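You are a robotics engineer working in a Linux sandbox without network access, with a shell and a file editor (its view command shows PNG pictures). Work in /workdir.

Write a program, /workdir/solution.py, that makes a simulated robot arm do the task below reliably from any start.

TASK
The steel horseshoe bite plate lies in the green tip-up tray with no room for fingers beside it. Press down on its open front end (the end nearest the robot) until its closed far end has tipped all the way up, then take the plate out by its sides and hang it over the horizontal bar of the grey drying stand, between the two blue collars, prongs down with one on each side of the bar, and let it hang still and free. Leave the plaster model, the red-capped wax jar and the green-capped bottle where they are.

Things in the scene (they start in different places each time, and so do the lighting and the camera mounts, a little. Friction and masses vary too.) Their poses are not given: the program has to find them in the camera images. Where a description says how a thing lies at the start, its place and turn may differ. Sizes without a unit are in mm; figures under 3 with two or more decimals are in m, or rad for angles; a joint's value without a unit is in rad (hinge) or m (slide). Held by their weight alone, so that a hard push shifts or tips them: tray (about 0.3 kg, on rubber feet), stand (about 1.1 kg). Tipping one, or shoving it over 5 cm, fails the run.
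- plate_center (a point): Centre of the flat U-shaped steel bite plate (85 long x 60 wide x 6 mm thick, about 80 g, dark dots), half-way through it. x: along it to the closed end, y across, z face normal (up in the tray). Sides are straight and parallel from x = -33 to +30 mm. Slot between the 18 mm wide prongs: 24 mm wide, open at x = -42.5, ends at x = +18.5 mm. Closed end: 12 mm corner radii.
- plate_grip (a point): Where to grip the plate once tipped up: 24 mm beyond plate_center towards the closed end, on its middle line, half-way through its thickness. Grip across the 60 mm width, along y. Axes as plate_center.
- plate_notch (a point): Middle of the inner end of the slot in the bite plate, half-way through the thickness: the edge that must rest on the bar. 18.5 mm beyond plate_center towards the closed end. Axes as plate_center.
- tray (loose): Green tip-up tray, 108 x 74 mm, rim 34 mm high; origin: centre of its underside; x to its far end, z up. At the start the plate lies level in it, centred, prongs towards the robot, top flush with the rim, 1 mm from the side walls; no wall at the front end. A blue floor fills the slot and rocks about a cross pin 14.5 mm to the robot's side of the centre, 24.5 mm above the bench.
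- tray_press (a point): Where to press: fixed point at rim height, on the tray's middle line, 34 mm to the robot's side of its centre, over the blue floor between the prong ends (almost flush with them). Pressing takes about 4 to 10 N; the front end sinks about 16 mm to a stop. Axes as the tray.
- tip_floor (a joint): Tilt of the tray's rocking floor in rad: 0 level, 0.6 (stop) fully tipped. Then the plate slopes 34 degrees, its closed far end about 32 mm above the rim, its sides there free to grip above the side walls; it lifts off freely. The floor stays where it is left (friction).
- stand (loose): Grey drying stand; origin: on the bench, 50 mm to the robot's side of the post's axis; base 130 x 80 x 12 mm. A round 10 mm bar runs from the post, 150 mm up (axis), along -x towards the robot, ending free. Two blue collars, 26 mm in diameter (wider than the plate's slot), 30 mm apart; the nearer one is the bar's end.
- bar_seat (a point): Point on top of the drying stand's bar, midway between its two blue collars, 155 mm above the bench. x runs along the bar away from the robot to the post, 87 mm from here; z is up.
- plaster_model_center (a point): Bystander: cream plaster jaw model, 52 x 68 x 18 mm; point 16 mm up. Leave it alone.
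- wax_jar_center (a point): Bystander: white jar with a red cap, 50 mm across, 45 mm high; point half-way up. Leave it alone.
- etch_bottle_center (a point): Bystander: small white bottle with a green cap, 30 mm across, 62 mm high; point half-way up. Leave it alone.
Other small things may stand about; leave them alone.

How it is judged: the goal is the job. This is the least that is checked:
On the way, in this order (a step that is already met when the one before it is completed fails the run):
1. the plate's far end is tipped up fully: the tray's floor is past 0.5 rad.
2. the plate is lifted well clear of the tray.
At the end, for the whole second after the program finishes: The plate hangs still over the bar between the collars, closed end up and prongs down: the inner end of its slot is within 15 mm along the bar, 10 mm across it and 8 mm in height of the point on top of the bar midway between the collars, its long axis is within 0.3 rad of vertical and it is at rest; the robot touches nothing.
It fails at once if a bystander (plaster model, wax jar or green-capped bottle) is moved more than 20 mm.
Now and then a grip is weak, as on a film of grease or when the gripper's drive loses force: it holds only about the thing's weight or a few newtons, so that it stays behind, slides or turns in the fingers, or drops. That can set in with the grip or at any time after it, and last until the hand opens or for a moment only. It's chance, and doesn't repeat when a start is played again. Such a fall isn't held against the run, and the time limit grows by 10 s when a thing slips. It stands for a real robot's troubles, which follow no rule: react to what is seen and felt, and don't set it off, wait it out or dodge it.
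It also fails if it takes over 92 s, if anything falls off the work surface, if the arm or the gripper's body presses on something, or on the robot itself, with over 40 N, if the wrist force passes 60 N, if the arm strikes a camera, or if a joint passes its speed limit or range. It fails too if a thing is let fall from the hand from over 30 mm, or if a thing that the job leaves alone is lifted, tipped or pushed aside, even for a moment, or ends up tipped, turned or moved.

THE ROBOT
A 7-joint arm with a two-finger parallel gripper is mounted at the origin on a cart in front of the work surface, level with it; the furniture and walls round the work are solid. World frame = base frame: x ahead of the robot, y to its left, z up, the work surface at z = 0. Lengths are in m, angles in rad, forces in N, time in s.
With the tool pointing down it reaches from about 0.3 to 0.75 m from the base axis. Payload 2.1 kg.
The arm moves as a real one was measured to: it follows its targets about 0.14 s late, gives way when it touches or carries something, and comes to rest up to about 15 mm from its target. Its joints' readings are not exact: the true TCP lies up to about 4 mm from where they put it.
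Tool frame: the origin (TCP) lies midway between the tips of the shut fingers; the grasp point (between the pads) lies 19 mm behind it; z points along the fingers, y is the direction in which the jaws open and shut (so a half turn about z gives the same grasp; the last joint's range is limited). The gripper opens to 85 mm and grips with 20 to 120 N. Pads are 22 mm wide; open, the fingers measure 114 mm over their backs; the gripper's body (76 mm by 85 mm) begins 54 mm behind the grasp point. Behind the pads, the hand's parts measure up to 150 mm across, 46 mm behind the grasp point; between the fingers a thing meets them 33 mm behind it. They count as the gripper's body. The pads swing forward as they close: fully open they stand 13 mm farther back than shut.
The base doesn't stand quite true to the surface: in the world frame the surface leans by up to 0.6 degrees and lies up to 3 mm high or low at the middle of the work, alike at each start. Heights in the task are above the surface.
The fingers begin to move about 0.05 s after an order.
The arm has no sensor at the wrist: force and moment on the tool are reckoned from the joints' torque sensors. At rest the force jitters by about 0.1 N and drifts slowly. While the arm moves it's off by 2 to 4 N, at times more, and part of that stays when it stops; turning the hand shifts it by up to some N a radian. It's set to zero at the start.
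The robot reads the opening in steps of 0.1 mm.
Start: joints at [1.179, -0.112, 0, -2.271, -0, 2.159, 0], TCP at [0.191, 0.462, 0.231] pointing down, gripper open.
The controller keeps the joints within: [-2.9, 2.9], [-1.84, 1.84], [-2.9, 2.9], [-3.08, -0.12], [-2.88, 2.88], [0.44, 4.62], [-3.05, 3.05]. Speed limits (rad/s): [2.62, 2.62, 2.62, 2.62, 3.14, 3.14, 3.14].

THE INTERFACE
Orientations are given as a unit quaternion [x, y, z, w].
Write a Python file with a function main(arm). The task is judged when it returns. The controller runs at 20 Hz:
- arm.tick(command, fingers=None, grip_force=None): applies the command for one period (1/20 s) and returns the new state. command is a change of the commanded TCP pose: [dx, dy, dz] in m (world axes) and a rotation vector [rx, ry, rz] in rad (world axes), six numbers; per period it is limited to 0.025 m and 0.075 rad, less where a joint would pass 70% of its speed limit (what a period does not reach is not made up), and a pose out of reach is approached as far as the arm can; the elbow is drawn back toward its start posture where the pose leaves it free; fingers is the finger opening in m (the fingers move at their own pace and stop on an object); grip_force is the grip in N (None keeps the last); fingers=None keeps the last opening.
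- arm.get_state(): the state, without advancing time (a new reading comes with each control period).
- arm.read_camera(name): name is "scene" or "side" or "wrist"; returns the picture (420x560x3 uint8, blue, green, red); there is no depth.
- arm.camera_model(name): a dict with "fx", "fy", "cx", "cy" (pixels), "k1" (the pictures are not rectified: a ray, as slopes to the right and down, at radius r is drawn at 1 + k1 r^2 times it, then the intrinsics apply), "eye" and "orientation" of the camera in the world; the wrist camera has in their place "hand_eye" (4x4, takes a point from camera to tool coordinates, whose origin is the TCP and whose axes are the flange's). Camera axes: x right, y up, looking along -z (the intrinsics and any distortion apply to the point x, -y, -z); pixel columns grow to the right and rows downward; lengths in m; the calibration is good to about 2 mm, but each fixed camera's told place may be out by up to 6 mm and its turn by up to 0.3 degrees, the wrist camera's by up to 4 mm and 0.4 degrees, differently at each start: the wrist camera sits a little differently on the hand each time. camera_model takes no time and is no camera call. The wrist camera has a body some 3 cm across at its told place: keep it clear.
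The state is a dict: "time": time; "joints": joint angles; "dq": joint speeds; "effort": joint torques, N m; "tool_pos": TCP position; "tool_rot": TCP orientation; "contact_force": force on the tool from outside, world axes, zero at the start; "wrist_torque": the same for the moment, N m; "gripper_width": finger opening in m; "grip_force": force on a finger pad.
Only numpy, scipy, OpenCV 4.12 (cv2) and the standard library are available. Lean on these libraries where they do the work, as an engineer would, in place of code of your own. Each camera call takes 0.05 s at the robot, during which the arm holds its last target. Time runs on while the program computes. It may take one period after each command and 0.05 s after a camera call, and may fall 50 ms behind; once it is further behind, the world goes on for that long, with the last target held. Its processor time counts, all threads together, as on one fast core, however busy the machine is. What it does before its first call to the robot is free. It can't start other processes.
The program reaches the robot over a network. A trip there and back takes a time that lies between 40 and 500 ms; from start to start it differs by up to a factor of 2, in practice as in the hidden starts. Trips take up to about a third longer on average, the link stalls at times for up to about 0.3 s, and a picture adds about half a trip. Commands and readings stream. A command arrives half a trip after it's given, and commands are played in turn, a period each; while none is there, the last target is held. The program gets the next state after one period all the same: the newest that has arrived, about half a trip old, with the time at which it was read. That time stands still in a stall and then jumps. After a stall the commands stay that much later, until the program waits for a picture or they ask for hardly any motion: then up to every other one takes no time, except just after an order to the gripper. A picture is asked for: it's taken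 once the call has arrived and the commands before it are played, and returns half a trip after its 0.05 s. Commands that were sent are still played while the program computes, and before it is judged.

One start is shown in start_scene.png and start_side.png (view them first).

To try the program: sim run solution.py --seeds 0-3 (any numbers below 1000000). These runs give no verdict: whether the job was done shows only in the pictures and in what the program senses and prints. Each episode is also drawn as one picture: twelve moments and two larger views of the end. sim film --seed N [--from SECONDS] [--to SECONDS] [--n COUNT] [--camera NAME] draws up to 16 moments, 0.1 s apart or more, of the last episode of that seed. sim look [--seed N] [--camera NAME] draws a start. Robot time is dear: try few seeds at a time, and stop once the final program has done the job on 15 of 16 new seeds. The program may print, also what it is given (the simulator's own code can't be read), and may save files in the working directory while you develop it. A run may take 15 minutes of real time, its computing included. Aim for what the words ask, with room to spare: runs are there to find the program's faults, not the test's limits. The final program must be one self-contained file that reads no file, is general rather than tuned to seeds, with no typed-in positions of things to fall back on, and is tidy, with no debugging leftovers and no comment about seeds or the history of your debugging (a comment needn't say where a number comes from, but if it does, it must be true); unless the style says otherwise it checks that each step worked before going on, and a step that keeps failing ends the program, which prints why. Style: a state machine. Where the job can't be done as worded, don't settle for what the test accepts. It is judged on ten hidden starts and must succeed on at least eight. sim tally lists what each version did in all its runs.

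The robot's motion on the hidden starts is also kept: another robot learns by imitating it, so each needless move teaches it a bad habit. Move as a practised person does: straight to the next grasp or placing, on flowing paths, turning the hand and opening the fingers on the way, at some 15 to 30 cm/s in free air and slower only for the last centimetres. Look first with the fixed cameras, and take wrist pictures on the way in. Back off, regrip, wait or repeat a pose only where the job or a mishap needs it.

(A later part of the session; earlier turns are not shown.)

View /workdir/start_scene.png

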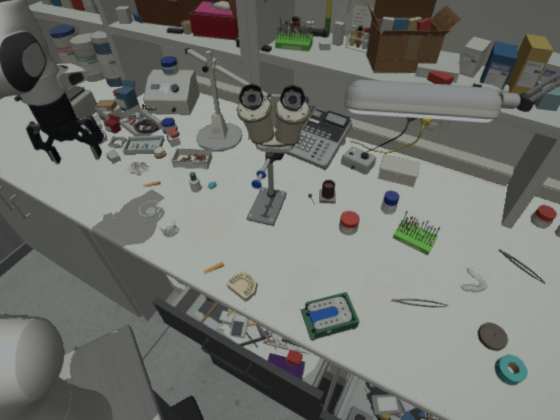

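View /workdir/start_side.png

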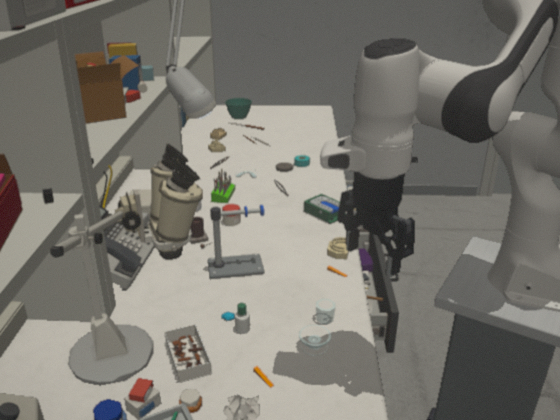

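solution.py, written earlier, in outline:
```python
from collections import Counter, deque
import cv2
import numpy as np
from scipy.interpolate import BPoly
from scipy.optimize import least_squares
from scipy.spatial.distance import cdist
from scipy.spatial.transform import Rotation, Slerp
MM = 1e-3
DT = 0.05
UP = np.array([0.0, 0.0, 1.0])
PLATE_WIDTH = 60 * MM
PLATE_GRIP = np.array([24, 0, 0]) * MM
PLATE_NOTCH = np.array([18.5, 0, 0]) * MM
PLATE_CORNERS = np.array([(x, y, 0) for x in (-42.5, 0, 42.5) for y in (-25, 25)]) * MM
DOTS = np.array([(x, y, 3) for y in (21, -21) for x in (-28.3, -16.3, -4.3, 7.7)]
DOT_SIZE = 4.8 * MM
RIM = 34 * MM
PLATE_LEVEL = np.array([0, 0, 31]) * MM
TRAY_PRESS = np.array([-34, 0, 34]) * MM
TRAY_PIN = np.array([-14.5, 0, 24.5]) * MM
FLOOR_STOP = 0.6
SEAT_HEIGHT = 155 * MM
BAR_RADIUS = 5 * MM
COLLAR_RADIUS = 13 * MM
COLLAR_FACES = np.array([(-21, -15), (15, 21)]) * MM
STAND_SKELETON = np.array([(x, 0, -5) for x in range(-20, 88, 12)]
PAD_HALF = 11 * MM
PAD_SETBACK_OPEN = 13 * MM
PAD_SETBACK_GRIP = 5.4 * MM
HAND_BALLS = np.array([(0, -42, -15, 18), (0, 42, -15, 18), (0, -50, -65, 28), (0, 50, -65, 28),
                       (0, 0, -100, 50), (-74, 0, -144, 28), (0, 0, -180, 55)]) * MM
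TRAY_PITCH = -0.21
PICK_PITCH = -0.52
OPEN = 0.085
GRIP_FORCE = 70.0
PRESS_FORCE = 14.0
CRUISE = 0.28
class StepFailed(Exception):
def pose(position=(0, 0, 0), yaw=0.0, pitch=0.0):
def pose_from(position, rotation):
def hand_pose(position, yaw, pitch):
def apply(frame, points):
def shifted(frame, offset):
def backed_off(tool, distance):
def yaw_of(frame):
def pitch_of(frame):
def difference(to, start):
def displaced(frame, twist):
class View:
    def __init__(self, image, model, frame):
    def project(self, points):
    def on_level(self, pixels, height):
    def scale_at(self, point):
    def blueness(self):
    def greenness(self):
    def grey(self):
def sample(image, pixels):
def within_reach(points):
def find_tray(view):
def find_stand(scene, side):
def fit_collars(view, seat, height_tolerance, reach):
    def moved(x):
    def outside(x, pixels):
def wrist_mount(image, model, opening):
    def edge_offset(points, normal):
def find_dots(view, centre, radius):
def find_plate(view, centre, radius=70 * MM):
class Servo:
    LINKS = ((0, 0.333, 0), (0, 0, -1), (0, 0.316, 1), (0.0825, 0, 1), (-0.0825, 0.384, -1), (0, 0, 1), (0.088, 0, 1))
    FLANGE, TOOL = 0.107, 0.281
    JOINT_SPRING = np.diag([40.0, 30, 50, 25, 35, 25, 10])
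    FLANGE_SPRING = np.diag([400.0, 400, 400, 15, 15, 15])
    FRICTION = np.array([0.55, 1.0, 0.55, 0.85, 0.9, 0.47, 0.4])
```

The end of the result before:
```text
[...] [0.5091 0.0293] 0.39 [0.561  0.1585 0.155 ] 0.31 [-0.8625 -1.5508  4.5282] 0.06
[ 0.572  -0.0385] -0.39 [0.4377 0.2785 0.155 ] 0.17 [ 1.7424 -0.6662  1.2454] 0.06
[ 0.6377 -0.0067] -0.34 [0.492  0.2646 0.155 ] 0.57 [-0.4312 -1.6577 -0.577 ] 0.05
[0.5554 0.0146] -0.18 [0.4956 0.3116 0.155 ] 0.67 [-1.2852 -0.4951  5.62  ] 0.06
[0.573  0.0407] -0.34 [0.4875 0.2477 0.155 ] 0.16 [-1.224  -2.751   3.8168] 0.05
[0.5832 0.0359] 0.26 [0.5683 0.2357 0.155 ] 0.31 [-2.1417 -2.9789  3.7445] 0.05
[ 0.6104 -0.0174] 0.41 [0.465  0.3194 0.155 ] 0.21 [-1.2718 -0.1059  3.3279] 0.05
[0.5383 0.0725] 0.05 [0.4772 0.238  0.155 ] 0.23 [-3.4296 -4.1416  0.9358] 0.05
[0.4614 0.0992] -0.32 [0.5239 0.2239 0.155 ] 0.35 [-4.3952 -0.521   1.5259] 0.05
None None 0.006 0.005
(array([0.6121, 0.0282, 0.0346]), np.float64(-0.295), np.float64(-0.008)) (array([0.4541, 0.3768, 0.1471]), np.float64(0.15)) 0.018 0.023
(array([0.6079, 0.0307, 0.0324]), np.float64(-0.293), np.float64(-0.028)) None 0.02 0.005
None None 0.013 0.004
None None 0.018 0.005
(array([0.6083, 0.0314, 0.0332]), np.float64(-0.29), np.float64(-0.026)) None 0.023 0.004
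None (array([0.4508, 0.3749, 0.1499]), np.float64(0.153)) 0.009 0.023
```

```bash
cd /workdir; cat > go.sh <<'E'
cat solution.py wrap.py $2 > dev.py; sim run dev.py --seeds $1
E
cat > show.py <<'E'
import sys,pickle,glob,os
from solution import *
np.set_printoptions(precision=1,suppress=True,linewidth=200)
def load(k): return pickle.load(open('d/r%s.pkl'%k,'rb'))
def view(p):
    if p['n']!='wrist': return View(p['im'],p['m'],pose_from(p['m']['eye'],Rotation.from_quat(p['m']['orientation'])))
    return View(p['im'],p['m'],tool(p['s'])@(p['mount'] if p['mount'] is not None else p['m']['hand_eye']))
def tool(s): return pose_from(s['tool_pos'],Rotation.from_quat(s['tool_rot']))
if __name__=='__main__':
    log,pics=load(sys.argv[1])
    W=[p['im'] for p in pics if p['n']=='wrist'][1:10]
    W+=[W[0]*0]*(-len(W)%3)
    cv2.imwrite('w.png',cv2.convertScaleAbs(np.vstack([np.hstack(W[i:i+3]) for i in range(0,len(W),3)]),alpha=1.3))
    if len(sys.argv)>2:
      a,b,c=map(int,sys.argv[2].split(':'))
      for i in range(a,min(b,len(log)),c):
        l=log[i];s=l['s'];e=difference(tool(s),l['ref'])
        print(i,'P' if any(i-c<p['i']<=i for p in pics) else ' ','%.2f'%s['time'],l['ref'][:3,3]*1e3,'e',e[:3]*1e3,np.degrees(e[3:]),'tr',l['trim'][:3]*1e3,'F',s['contact_force'],'w %.1f g %.0f'%(s['gripper_width']*1e3,s['grip_force']))
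E
sh go.sh 0
```

```text
seed 0: ran (20.28 s, 0.12 s of it while the program computed)
  peaks (forces smoothed over 0.04 s; joint_speed as a share of its limit): {'wrist_N': 19.29, 'joint_speed': 0.46}
  printed:
      0.0 s  survey
      0.7 s  approach
      4.5 s  press
      6.7 s  inspect
      8.5 s  grip
     10.4 s  carry
     13.2 s  align
     13.7 s  lower
     15.5 s  release
     16.8 s  verify
    [ 0.0024 -0.0011  0.0028  0.094   0.0014 -0.0051]
    [ 0.0029 -0.0002  0.0028  0.0867  0.0052 -0.0012]
    [ 0.0027 -0.0003  0.003   0.0724  0.0007 -0.0012]
    [ 0.0024 -0.0004  0.0031  0.0838  0.0008  0.0015]
    [ 0.0025 -0.0004  0.0031  0.0829  0.0019  0.0001]
    [ 0.0029 -0.0004  0.0029  0.0835  0.0057 -0.0021]
    key 259143
seed 0 drawn, picture: /workdir/pics/film_14_0.png
1 run
```

```bash
cd /workdir; python3 show.py 259143 0:290:2
```

View /workdir/w.png

View /workdir/pics/film_14_0.png

```text
0 P 0.84 [191.2 461.4 230.9] e [-0.4  0.4  0.1] [ 0. -0.  0.] tr [-0. -0.  0.] F [ 0.  -0.1 -0. ] w 85.4 g 0
2   0.94 [194.7 457.6 229.8] e [-3.9  4.1  1.2] [ 0. -0.  0.] tr [-0. -0.  0.] F [ 0.  -0.2  0. ] w 85.4 g 0
4   1.04 [202.9 448.9 227.3] e [-12.1  12.8   3.7] [ 0.  -0.   0.2] tr [-0. -0. -0.] F [-0.2  0.1  0.2] w 85.4 g 0
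6   1.14 [215.7 435.4 223.8] e [-23.4  25.    6.4] [-0.  -0.1  0.9] tr [-0.  0.  0.] F [-0.8  0.7 -0.1] w 85.4 g 0
8   1.24 [232.5 417.5 219.6] e [-33.9  37.7   7.8] [-0.  -0.2  2.4] tr [-0. -0.  0.] F [-1.1  1.1 -0. ] w 85.4 g 0
10   1.34 [250.3 398.7 215.7] e [-38.7  45.8   7.4] [ 0.  -0.3  4.1] tr [-0. -0.  0.] F [-2.3  0.9  0.7] w 85.4 g 0
12   1.44 [267.6 380.3 212.3] e [-37.2  47.2   5.9] [ 0.  -0.5  5.5] tr [-0. -0.  0.] F [-0.3  2.1 -0.2] w 85.4 g 0
14   1.54 [284.4 362.5 209.2] e [-32.8  43.9   4.4] [ 0.1 -0.6  6.4] tr [-0. -0.  0.] F [-1.5  0.3 -0.8] w 85.4 g 0
16   1.64 [300.7 345.2 206.4] e [-29.1  39.3   3.7] [ 0.3 -0.5  7. ] tr [-0. -0.  0.] F [ 2.3  0.5 -0.7] w 85.4 g 0
18   1.74 [316.7 328.3 203.8] e [-27.7  35.9   3.7] [ 0.4 -0.5  7.3] tr [-0. -0.  0.] F [ 2.2  0.8 -2. ] w 85.4 g 0
20   1.84 [332.3 311.8 201.3] e [-27.7  34.1   3.9] [ 0.6 -0.7  7.9] tr [-0. -0.  0.] F [ 0.1  0.3 -1.2] w 85.4 g 0
22   1.94 [347.6 295.6 198.9] e [-28.1  33.2   4. ] [ 0.7 -0.9  8.3] tr [-0. -0.  0.] F [ 1.4  1.2 -1.2] w 85.4 g 0
24   2.04 [362.6 279.6 196.4] e [-29.3  31.8   5. ] [ 0.8 -1.1  8.6] tr [-0. -0.  0.] F [ 1.1  1.7 -2.7] w 78.7 g 0
26   2.14 [377.5 263.9 194. ] e [-31.1  30.    6.5] [ 0.8 -1.2  8.8] tr [-0. -0.  0.] F [ 0.9  1.  -3.2] w 65.1 g 0
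28   2.24 [392.2 248.3 191.4] e [-32.9  28.2   7.1] [ 0.8 -1.4  9. ] tr [-0. -0.  0.] F [-0.1  0.1 -1.3] w 50.9 g 0
30   2.34 [406.7 232.8 188.7] e [-33.8  27.9   7.7] [ 0.8 -1.5  9.2] tr [-0. -0.  0.] F [ 1.6 -0.5 -2.7] w 50.0 g 0
32   2.44 [421.2 217.5 185.9] e [-33.7  28.5   8.4] [ 0.8 -1.5  9.3] tr [-0. -0.  0.] F [ 1.6 -0.3 -1.3] w 50.0 g 0
34   2.54 [435.6 202.2 182.8] e [-33.3  29.1   8.9] [ 0.7 -1.5  9.3] tr [-0. -0.  0.] F [ 1.6 -1.  -1.1] w 50.0 g 0
36   2.64 [450.  187.  179.4] e [-33.1  29.3   9.2] [ 0.7 -1.5  9.4] tr [-0. -0.  0.] F [ 4.  -1.5 -0.9] w 50.0 g 0
38   2.74 [464.3 171.7 175.6] e [-33.2  29.5   9.7] [ 0.7 -1.5  9.3] tr [-0. -0.  0.] F [ 1.8 -1.7 -2. ] w 50.0 g 0
40   2.84 [478.8 156.5 171.4] e [-33.5  29.6  10.5] [ 0.7 -1.5  9.2] tr [-0. -0.  0.] F [ 2.  -2.8 -1.5] w 50.0 g 0
42   2.94 [493.3 141.1 166.7] e [-34.1  29.8  11.7] [ 0.7 -1.5  9.1] tr [-0. -0.  0.] F [ 4.6 -1.5 -0.5] w 50.0 g 0
44   3.04 [507.9 125.6 161.2] e [-34.7  30.2  13.4] [ 0.7 -1.5  8.9] tr [-0. -0.  0.] F [ 4.3 -1.  -1.4] w 50.0 g 0
46   3.14 [522.7 109.9 154.8] e [-35.5  30.8  15.5] [ 0.7 -1.5  8.6] tr [-0. -0.  0.] F [ 2.8 -5.4 -2.2] w 50.0 g 0
48   3.24 [537.8  93.9 147.2] e [-36.4  31.5  18.1] [ 0.7 -1.4  8.2] tr [-0. -0.  0.] F [ 3.4 -3.9 -0.3] w 50.0 g 0
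50   3.34 [552.8  78.  138.1] e [-37.1  32.   21.2] [ 0.6 -1.3  7.5] tr [-0. -0.  0.] F [ 2.2 -3.6 -1.4] w 50.0 g 0
52   3.44 [565.5  64.6 129.1] e [-35.1  29.7  23.2] [ 0.5 -1.1  6.1] tr [-0. -0.  0.] F [ 1.3 -4.1 -1.3] w 50.0 g 0
54   3.54 [574.7  54.7 121.5] e [-29.5  23.2  22.6] [ 0.3 -0.9  4.1] tr [-0. -0.  0.] F [ 2.3 -3.1 -2. ] w 50.0 g 0
56   3.64 [581.4  47.7 115.2] e [-21.6  14.2  19.2] [ 0.1 -0.7  2.4] tr [-0.  0.  0.] F [ 3.6 -6.3 -3.4] w 50.0 g 0
58   3.74 [586.1  42.7 110.3] e [-14.3   6.5  13.6] [-0.2 -0.6  1.2] tr [ 0.  0. -0.] F [ 2.9 -4.8 -3. ] w 50.0 g 0
60   3.84 [589.5  39.1 106.6] e [-9.3  2.6  7.8] [-0.4 -0.3  0.5] tr [ 0.   0.1 -0. ] F [ 3.1 -6.3 -1.8] w 50.0 g 0
62   3.94 [591.9  36.5 103.8] e [-6.   1.4  3.4] [-0.4 -0.1  0.3] tr [ 0.1  0.2 -0.1] F [ 2.2 -5.  -1.9] w 50.0 g 0
64   4.04 [593.4  34.9 102. ] e [-3.6  1.3  0.6] [-0.3 -0.   0.2] tr [0.3 0.3 0. ] F [ 2.2 -3.8 -1.4] w 50.0 g 0
66   4.14 [593.7  34.6 101.6] e [-1.   0.4 -1.5] [-0.2 -0.   0.1] tr [0.5 0.3 0.1] F [ 2.7 -4.  -1.3] w 50.0 g 0
68   4.24 [593.7  34.6 101.6] e [ 0.9 -0.3 -2.6] [-0.1 -0.   0. ] tr [0.5 0.3 0.3] F [ 3.3 -4.1 -1.3] w 50.0 g 0
70 P 4.61 [592.2  35.2  99.9] e [ 4.4 -0.4 -0.8] [ 0.1 -0.1  0.1] tr [0.2 0.3 0.6] F [ 2.8 -4.5 -2.2] w 50.0 g 0
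72   4.71 [586.8  37.1  93.3] e [ 9.8 -2.2  5.9] [ 0.1 -0.1  0.1] tr [-0.1  0.3  0.9] F [ 2.8 -4.6 -2.1] w 49.4 g 0
74   4.81 [579.   39.9  82.2] e [17.4 -4.7 16.7] [ 0.  -0.1  0.1] tr [-0.3  0.3  1. ] F [ 2.9 -4.8 -1.8] w 35.5 g 0
76   4.91 [572.5  42.2  70.7] e [22.  -5.3 24.7] [ 0.  -0.1 -0.1] tr [-0.3  0.3  1.1] F [ 3.8 -5.2 -1.3] w 20.4 g 0
78   5.01 [568.8  43.5  61.6] e [20.2 -3.1 24.3] [ 0.2 -0.1 -0.3] tr [-0.4  0.3  1.1] F [ 3.  -5.3 -2.1] w 5.5 g 0
80   5.11 [566.9  44.2  54.7] e [13.5  0.5 17.6] [ 0.3 -0.  -0.3] tr [-0.4  0.3  1.1] F [ 2.4 -5.3 -2. ] w 0.0 g 0
82   5.21 [566.1  44.5  49.6] e [ 5.8  2.8 10.6] [ 0.3  0.1 -0.2] tr [-0.6  0.2  1.1] F [ 1.4 -6.2 -1.1] w 0.0 g 0
84   5.31 [565.8  44.6  45.9] e [0.5 2.7 6.4] [ 0.1  0.2 -0.1] tr [-0.7  0.   1.1] F [ 3.6 -5.3 -2.5] w 0.0 g 0
86   5.41 [565.8  44.6  44.4] e [-1.5  1.7  3.3] [ 0.   0.2 -0. ] tr [-0.6 -0.2  1.1] F [ 3.1 -4.8 -1.5] w 0.0 g 0
88   5.51 [565.8  44.6  42.6] e [-1.5  0.7  2.4] [-0.   0.2 -0. ] tr [-0.5 -0.3  1.1] F [ 3.4 -5.5 -1.9] w 0.0 g 0
90   5.61 [565.8  44.6  38.7] e [-1.3 -0.2  4.5] [-0.   0.1 -0. ] tr [-0.3 -0.4  1.1] F [ 3.  -5.3 -1.7] w 0.0 g 0
92   5.71 [565.8  44.6  34.7] e [-1.1 -0.6  7.6] [-0.   0.1 -0. ] tr [-0.2 -0.4  1.1] F [ 3.4 -5.9 -1.8] w 0.0 g 0
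94   5.81 [565.8  44.6  30.7] e [-0.7 -0.6 10. ] [ 0.  0. -0.] tr [-0.1 -0.3  1.1] F [ 3.  -4.9 -1.7] w 0.0 g 0
96   5.91 [565.8  44.6  26.7] e [-0.4 -0.5 10.9] [ 0. -0. -0.] tr [-0.  -0.3  1.1] F [ 3.6 -5.6 -1.4] w 0.0 g 0
98   6.01 [565.8  44.6  22.7] e [-0.8 -0.4 12.5] [ 0.  0. -0.] tr [-0.  -0.2  1.1] F [ 2.5 -5.6  3.8] w -0.0 g 3
100   6.11 [565.8  44.6  18.7] e [-0.9 -0.3 16.2] [ 0.1  0.1 -0. ] tr [ 0.1 -0.2  1.1] F [ 2.  -5.4  4. ] w 0.0 g 3
102   6.21 [565.8  44.6  14.7] e [-1.1 -0.3 19.3] [ 0.1  0.1 -0. ] tr [ 0.1 -0.2  1.1] F [ 2.1 -5.8  4.5] w 0.0 g 3
104   6.31 [565.8  44.6  10.7] e [-1.4 -0.2 20.9] [ 0.1  0.2 -0. ] tr [ 0.2 -0.1  1.1] F [ 1.6 -5.1  4.5] w 0.0 g 3
106   6.41 [565.8  44.6   6.7] e [-1.6 -0.1 21.3] [ 0.1  0.2 -0. ] tr [ 0.4 -0.1  1.1] F [ 2.3 -5.5  4.9] w 0.0 g 3
108   6.51 [565.8  44.6   2.7] e [-1.2 -0.2 20.9] [ 0.1  0.1 -0. ] tr [ 0.5 -0.1  1.1] F [ 1.8 -5.5  5.5] w 0.0 g 3
110   6.61 [565.8  44.6  -1.3] e [-0.6 -0.3 22.7] [ 0.1  0.1 -0. ] tr [ 0.6 -0.1  1.1] F [-3.7 -5.7 13.3] w 0.0 g 8
112   6.71 [565.8  44.6  -5.3] e [-0.7 -0.3 26.7] [ 0.1  0.1 -0. ] tr [ 0.6 -0.1  1.1] F [-2.4 -5.3 14.3] w 0.0 g 8
114   6.81 [565.8  44.6  -3. ] e [-0.8 -0.3 24.3] [ 0.1  0.1 -0. ] tr [ 0.7 -0.   1.1] F [-2.4 -5.4 15.9] w 0.0 g 9
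116   6.91 [565.8  44.6   5.8] e [-0.8 -0.3 15.5] [ 0.2  0.2 -0. ] tr [ 0.8 -0.   1.1] F [-2.7 -5.2 16.9] w 0.0 g 9
118   7.01 [565.9  44.6  21.4] e [-0.8 -0.3 -0. ] [ 0.2  0.2 -0. ] tr [0.8 0.  1.1] F [-2.7 -5.3 15.2] w 0.0 g 8
120   7.11 [566.6  44.4  40.9] e [ -1.6  -0.1 -19.1] [ 0.1  0.2 -0. ] tr [0.9 0.  1.1] F [ 0.5 -4.8  4.3] w -0.0 g 3
122   7.21 [569.6  43.5  60.6] e [ -4.5   0.8 -37.8] [ 0.1  0.2 -0. ] tr [0.9 0.  1.1] F [ 3.2 -4.  -2.9] w 0.0 g 0
124   7.31 [580.4  40.2  75.6] e [-15.5   4.3 -46. ] [-0.   0.3  0. ] tr [0.9 0.  1.1] F [ 3.4 -5.8 -4.7] w 0.0 g 0
126   7.41 [595.1  35.8  78.1] e [-27.7   8.9 -32. ] [0.  0.5 0.1] tr [0.9 0.  1.1] F [ 3.  -5.4 -4.1] w 0.6 g 0
128   7.51 [605.8  32.6  76.9] e [-30.4  10.9  -8.3] [0.1 0.3 0.2] tr [0.9 0.  1.1] F [ 3.5 -3.1 -1.4] w 14.5 g 0
130   7.61 [613.5  30.3  75.4] e [-24.5   9.1  11.2] [ 0.1 -0.2  0.2] tr [0.8 0.  1.1] F [ 4.  -3.8 -0.8] w 29.6 g 0
132   7.71 [619.   28.7  74.1] e [-17.4   5.6  19.3] [ 0.1 -0.6 -0. ] tr [ 0.8 -0.   1.1] F [ 4.1 -3.8 -1.2] w 44.5 g 0
134   7.81 [623.   27.5  73.1] e [-12.    2.5  16.5] [ 0.1 -0.6 -0. ] tr [0.8 0.  1.1] F [ 4.5 -4.2 -1.5] w 59.3 g 0
136   7.91 [625.2  26.8  72.5] e [-7.8  0.5  8.7] [ 0.1 -0.3 -0. ] tr [0.7 0.1 1.1] F [ 5.  -4.5 -1.4] w 73.4 g 0
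138   8.01 [625.5  26.7  72.4] e [-3.3 -0.5  1.2] [-0.  -0.1 -0. ] tr [0.6 0.3 1. ] F [ 3.4 -5.2 -1.6] w 84.7 g 0
140   8.11 [625.5  26.7  72.4] e [ 0.1 -0.6 -3. ] [-0.  0.  0.] tr [0.7 0.4 1. ] F [ 4.5 -4.2 -1.7] w 85.0 g 0
142   8.21 [625.5  26.7  72.4] e [ 2.1 -0.2 -4. ] [-0.   0.1  0.1] tr [0.6 0.5 1.4] F [ 3.8 -4.8 -1.3] w 85.0 g 0
144 P 8.57 [624.9  26.9  70.2] e [ 3.7  0.9 -0.5] [0.  0.  0.1] tr [0.3 0.4 1.7] F [ 3.1 -5.2 -0.7] w 85.0 g 0
146   8.68 [622.8  27.4  62.6] e [5.8 0.3 7.1] [0.  0.  0.1] tr [-0.1  0.3  2. ] F [ 3.1 -5.3 -0.7] w 85.0 g 0
148   8.78 [620.7  28.   53.8] e [ 7.7 -0.4 15.7] [0.  0.1 0. ] tr [-0.3  0.2  2. ] F [ 3.7 -5.3 -0.3] w 85.0 g 0
150   8.88 [619.3  28.4  47.2] e [ 7.8 -0.4 19.7] [0.1 0.1 0. ] tr [-0.5  0.2  2.1] F [ 3.7 -4.7 -0.1] w 85.0 g 0
152   8.97 [618.3  28.7  42.4] e [ 6.   0.2 17.5] [ 0.2 -0.1 -0. ] tr [-0.6  0.1  2. ] F [ 3.2 -6.7  0.1] w 85.0 g 0
154   9.07 [617.7  28.9  39.2] e [ 3.2  1.1 11.7] [ 0.3 -0.1 -0. ] tr [-0.7  0.1  2.1] F [ 1.7 -6.9 -1.4] w 85.0 g 0
156   9.18 [617.4  29.   38.2] e [0.9 1.2 4.9] [ 0.3  0.  -0.1] tr [-0.7 -0.1  2.1] F [ 2.8 -5.1 -1.2] w 85.0 g 0
158   9.28 [617.4  29.   38.2] e [-0.4  0.6 -0.3] [ 0.2  0.1 -0. ] tr [-0.7 -0.2  2.1] F [ 2.4 -5.3  0.1] w 85.0 g 0
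160   9.38 [617.4  29.   38.2] e [-0.7  0.1 -2.5] [ 0.1  0.1 -0. ] tr [-0.7 -0.3  2.2] F [ 3.7 -5.  -0.7] w 85.0 g 0
162   9.47 [617.4  29.   38.2] e [-0.6 -0.2 -2.5] [ 0.   0.1 -0. ] tr [-0.6 -0.3  2.5] F [ 3.5 -5.3 -0.8] w 85.0 g 0
164   9.57 [617.4  29.   38.2] e [-0.6 -0.4 -2.5] [-0.   0.1 -0. ] tr [-0.5 -0.2  2.8] F [ 3.3 -5.3 -0.8] w 85.0 g 0
166   9.68 [617.4  29.   38.2] e [-0.6 -0.4 -2.6] [-0.1  0.1 -0. ] tr [-0.4 -0.2  3.1] F [ 3.3 -5.7 -0.6] w 85.0 g 0
168   9.78 [617.4  29.   38.2] e [-0.6 -0.2 -2.6] [-0.1  0.1  0. ] tr [-0.4 -0.2  3.4] F [ 3.3 -5.9 -0.7] w 85.0 g 0
170   9.88 [617.4  29.   38.2] e [-0.6 -0.1 -2.4] [-0.1  0.1  0. ] tr [-0.3 -0.1  3.7] F [ 3.4 -5.9 -0.7] w 85.0 g 0
172   9.97 [617.4  29.   38.2] e [-0.2  0.  -1.7] [-0.1  0.   0. ] tr [-0.2 -0.1  3.9] F [ 3.  -6.6 -0.3] w 85.0 g 0
174   10.07 [617.4  29.   38.2] e [ 0.2  0.1 -0.8] [-0.1 -0.   0. ] tr [-0.2 -0.1  4.1] F [ 2.8 -5.9 -0.8] w 85.0 g 0
176   10.18 [617.4  29.   38.2] e [0.6 0.1 0. ] [-0.  -0.1 -0. ] tr [-0.2 -0.2  4.2] F [ 3.5 -5.8 -0.7] w 85.0 g 0
178   10.28 [617.4  29.   38.2] e [0.7 0.1 0.5] [-0.  -0.1 -0. ] tr [-0.3 -0.2  4.1] F [ 3.5 -6.2 -0.9] w 78.3 g 0
180   10.38 [617.4  29.   38.2] e [0.4 0.1 0.8] [-0.  -0.1  0. ] tr [-0.4 -0.2  4.1] F [ 3.4 -6.  -0.6] w 64.7 g 0
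182   10.47 [617.4  29.   38.8] e [ 0.5 -0.1  1.4] [-0.  -0.1 -0. ] tr [-0.4 -0.2  4. ] F [ 3.8 -5.2 -1.8] w 58.0 g 75
184   10.57 [617.4  29.   44. ] e [ 0.3 -0.1 -3.7] [-0. -0. -0.] tr [-0.5 -0.2  3.7] F [ 3.3 -5.2 -2.1] w 58.0 g 75
186   10.68 [617.4  29.1  56.3] e [  0.2  -0.1 -15.9] [-0. -0.  0.] tr [-0.5 -0.2  3.7] F [ 3.8 -5.3 -2. ] w 58.0 g 75
188   10.78 [617.1  29.9  75.5] e [  0.2  -0.9 -34.5] [-0.  0.  0.] tr [-0.5 -0.2  3.7] F [ 3.3 -5.2 -2.5] w 58.0 g 75
190   10.88 [615.7  33.1 100.5] e [  0.5  -3.9 -54.4] [ 0.1  1.  -0.2] tr [-0.5 -0.2  3.7] F [ 2.6 -4.6 -3.4] w 58.0 g 75
192   10.97 [612.7  39.9 125. ] e [  2.5 -10.1 -65.2] [ 0.4  3.6 -1. ] tr [-0.5 -0.2  3.7] F [ 4.  -5.1 -5.8] w 58.0 g 75
194   11.07 [608.4  49.8 145.6] e [  8.1 -18.2 -62.5] [ 0.8  6.5 -1.9] tr [-0.5 -0.2  3.7] F [ 1.8 -5.8 -6.2] w 58.0 g 75
196   11.18 [603.1  62.1 162.9] e [ 19.5 -25.8 -50. ] [ 1.1  8.1 -2.5] tr [-0.5 -0.2  3.7] F [ 3.5 -6.4 -3.5] w 58.0 g 75
198   11.28 [597.   76.3 177.6] e [ 29.  -31.6 -35.5] [ 1.2  8.8 -2.8] tr [-0.5 -0.2  3.7] F [ 2.1 -6.7 -2.8] w 58.0 g 75
200   11.38 [590.2  91.9 190.2] e [ 34.8 -34.4 -24.5] [ 1.1  8.7 -3. ] tr [-0.5 -0.2  3.7] F [ 3.8 -5.9 -0.5] w 58.0 g 75
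202   11.47 [582.9 108.8 201.2] e [ 36.1 -34.7 -18.4] [ 0.9  8.6 -2.9] tr [-0.5 -0.2  3.7] F [ 4.1 -5.1 -2.8] w 58.0 g 75
204   11.57 [575.1 126.7 210.7] e [ 35.  -34.5 -15.8] [ 0.7  8.5 -2.8] tr [-0.5 -0.2  3.7] F [ 4.9 -4.5 -1.1] w 58.0 g 75
206   11.68 [566.9 145.5 218.9] e [ 33.2 -35.1 -14.8] [ 0.5  8.3 -2.8] tr [-0.5 -0.2  3.7] F [ 3.8 -5.7 -1.1] w 58.0 g 75
208   11.78 [558.4 165.2 226.1] e [ 31.6 -36.6 -13.9] [ 0.3  8.1 -2.7] tr [-0.5 -0.2  3.7] F [ 4.1 -4.7 -0.8] w 58.0 g 75
210   11.88 [549.6 185.6 232.2] e [ 30.4 -38.7 -12.6] [ 0.1  7.8 -2.6] tr [-0.5 -0.2  3.7] F [ 4.8 -4.9 -0.7] w 58.0 g 75
212   11.97 [540.4 206.6 237.4] e [ 29.4 -40.6 -11. ] [-0.   7.4 -2.6] tr [-0.5 -0.2  3.7] F [ 3.7 -5.3 -0.5] w 58.0 g 75
214   12.07 [531.  228.4 241.8] e [ 28.3 -42.2  -9.2] [-0.1  6.9 -2.5] tr [-0.5 -0.2  3.7] F [ 3.9 -4.4  0.4] w 58.0 g 75
216   12.18 [521.3 250.7 245.2] e [ 27.  -43.3  -7.4] [-0.1  6.4 -2.3] tr [-0.5 -0.2  3.7] F [ 2.7 -4.5 -1.2] w 58.0 g 75
218   12.28 [511.4 273.7 247.7] e [ 24.9 -43.5  -5.8] [-0.1  6.  -2. ] tr [-0.5 -0.2  3.7] F [ 0.7 -2.4  1.4] w 58.0 g 75
220   12.38 [501.2 297.2 249.2] e [ 22.3 -43.3  -4.2] [-0.   5.5 -1.7] tr [-0.5 -0.2  3.7] F [ 2.  -4.1  3.5] w 58.0 g 75
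222   12.47 [490.9 320.8 249.4] e [ 19.9 -43.6  -2.2] [-0.   4.8 -1.4] tr [-0.5 -0.2  3.7] F [ 4.4 -4.4  2. ] w 58.0 g 75
224   12.57 [482.3 340.7 248.5] e [ 15.7 -39.5  -0.1] [ 0.3  3.7 -0.7] tr [-0.5 -0.2  3.7] F [ 3.3 -2.4  2.6] w 58.0 g 75
226   12.68 [476.  355.3 247.1] e [  8.5 -33.7   0. ] [ 0.2  2.4 -0.1] tr [-0.5 -0.2  3.7] F [ 1.8 -3.4  0.8] w 58.0 g 75
228   12.78 [471.4 365.9 245.4] e [  3.2 -29.3   2.2] [-0.3  1.  -0.1] tr [-0.5 -0.2  3.7] F [ 3.2 -1.6  1.2] w 58.0 g 75
230   12.88 [468.1 373.5 243.7] e [  0.7 -23.7   5.5] [-0.7  0.  -0.1] tr [-0.5 -0.2  3.7] F [ 2.3 -4.3  2.4] w 58.0 g 75
232   12.97 [465.7 379.  242.2] e [ -0.2 -17.5   7.5] [-0.7 -0.3 -0.1] tr [-0.4 -0.1  3.6] F [ 3.2 -5.1  2.7] w 58.0 g 75
234   13.07 [464.  382.9 240.9] e [ -0.5 -12.3   7.2] [-0.6 -0.2 -0.1] tr [-0.2  0.1  3.5] F [ 3.9 -3.7  3.3] w 58.0 g 75
236   13.18 [463.  385.3 240. ] e [-1.1 -7.8  5.5] [-0.6 -0.1 -0. ] tr [0.1 0.2 3.2] F [ 2.4 -3.3  2.8] w 58.0 g 75
238   13.28 [462.8 385.7 239.8] e [-1.7 -3.6  3.1] [-0.5  0.1  0. ] tr [0.4 0.3 2.9] F [ 2.  -5.2  1.7] w 58.0 g 75
240   13.38 [462.8 385.7 239.8] e [-1.6 -1.2  1.2] [-0.4  0.2  0. ] tr [0.7 0.4 2.7] F [ 1.  -4.6  2.3] w 58.0 g 75
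242 P 13.74 [462.8 385.3 239.4] e [ 1.3 -1.3  0.5] [-0.3  0.3 -0.1] tr [0.7 0.5 2.7] F [ 0.9 -4.5  2.1] w 58.0 g 75
244   13.84 [462.5 382.5 235.1] e [1.5 1.6 4.8] [-0.3  0.3 -0.3] tr [0.7 0.5 2.8] F [ 0.8 -4.4  2.1] w 58.0 g 75
246   13.94 [462.1 378.1 228.4] e [ 2.   6.2 11.6] [-0.3  0.2 -1.9] tr [0.6 0.6 2.7] F [ 0.1 -3.9  2.3] w 58.0 g 75
248   14.04 [461.7 374.9 223.1] e [ 3.4  8.6 16.4] [-0.4 -0.2 -4. ] tr [0.5 0.7 2.7] F [ 0.8 -2.5  3. ] w 58.0 g 75
250   14.14 [461.5 372.6 216.2] e [ 4.3  8.8 19.3] [-0.4 -0.6 -4.8] tr [0.4 0.7 2.7] F [ 0.9 -1.5  2.7] w 58.0 g 75
252   14.24 [461.4 371.9 204.2] e [ 4.5  4.9 23.8] [-0.4 -0.6 -2.3] tr [0.4 0.7 2.7] F [ 0.7 -3.   3. ] w 58.0 g 75
254   14.34 [461.4 371.7 192.2] e [ 4.7 -1.1 28.6] [-0.6 -0.6  0.1] tr [0.3 0.8 2.7] F [ 1.8 -3.8  2.4] w 58.0 g 75
256   14.44 [461.4 371.7 180.2] e [ 4.7 -7.6 32.4] [-0.5 -0.8  0.4] tr [0.3 0.8 2.7] F [ 2.6 -5.1  2.6] w 58.0 g 75
258   14.54 [461.4 371.7 169.3] e [ 2.2 -6.5 33.3] [-0.  -0.8  0.3] tr [0.2 0.9 2.7] F [ 1.  -3.8  3.1] w 58.0 g 75
260   14.64 [461.4 371.7 161.1] e [-1.2 -4.8 28.1] [-0.  -0.5  0.2] tr [0.2 0.9 2.7] F [ 2.  -4.1  1.1] w 58.0 g 75
262   14.74 [461.4 371.7 155.1] e [-2.7 -4.3 20. ] [-0.2 -0.2  0. ] tr [0.3 1.  2.7] F [ 1.7 -3.1  1.4] w 58.0 g 75
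264   14.84 [461.4 371.7 150.8] e [-2.5 -3.6 12.4] [-0.3  0.  -0.1] tr [0.4 1.2 2.7] F [ 2.  -3.2  1.9] w 58.0 g 75
266   14.94 [461.4 371.7 148.3] e [-1.5 -2.8  6.2] [-0.3  0.3 -0.1] tr [0.5 1.4 2.7] F [ 2.9 -3.3  1.5] w 58.0 g 75
268   15.04 [461.4 371.7 148. ] e [ 1.1 -1.3  4.1] [-0.2  0.1 -0.1] tr [0.6 1.6 2.7] F [ 2.  -3.2  3.2] w 58.0 g 75
270   15.14 [461.4 371.7 148. ] e [ 2.8 -0.   4.1] [-0.1 -0.2 -0.1] tr [0.5 1.7 2.7] F [ 0.5 -3.9  4.6] w 58.0 g 75
272   15.24 [461.4 371.7 148. ] e [3.3 0.4 4.1] [-0.  -0.2 -0.1] tr [0.1 1.7 2.6] F [ 0.9 -4.2  4.5] w 58.0 g 75
274 P 15.61 [461.4 371.7 148. ] e [3.3 0.5 4. ] [-0.1 -0.3 -0.1] tr [-0.3  1.7  2.6] F [ 0.5 -4.9  6.2] w 58.0 g 75
276   15.71 [461.4 371.7 148. ] e [3.3 0.5 4. ] [-0.1 -0.3 -0.1] tr [-0.7  1.6  2.6] F [ 1.5 -4.2  4.1] w 58.6 g 52
278   15.81 [461.4 371.7 148. ] e [2.9 0.8 3.8] [-0.  -0.3 -0.1] tr [-1.   1.5  2.6] F [ 1.  -4.2  3.2] w 71.9 g 0
280   15.91 [459.8 371.5 149.7] e [3.9 1.2 1.7] [-0.  -0.2 -0. ] tr [-1.4  1.4  2.1] F [ 0.5 -3.6  3.4] w 84.4 g 0
282   16.01 [453.9 370.5 156. ] e [ 9.2  2.1 -5.3] [-0.1 -0.1  0.1] tr [-1.6  1.3  1.8] F [ 1.  -3.   3.5] w 85.0 g 0
284   16.11 [443.9 369.  166.9] e [ 18.2   3.7 -16.8] [-0.1 -0.   0.1] tr [-1.7  1.3  1.7] F [ 1.3 -3.1  3.1] w 85.0 g 0
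286   16.21 [434.1 367.4 177.4] e [ 24.7   5.7 -26.8] [-0.2  0.4  0.1] tr [-1.7  1.3  1.7] F [ 2.3 -3.4  2.1] w 85.0 g 0
288   16.31 [426.9 366.3 185. ] e [ 24.8   7.9 -29.4] [-0.3  0.9  0.1] tr [-1.7  1.3  1.7] F [ 1.5 -3.3  2.2] w 85.0 g 0
```

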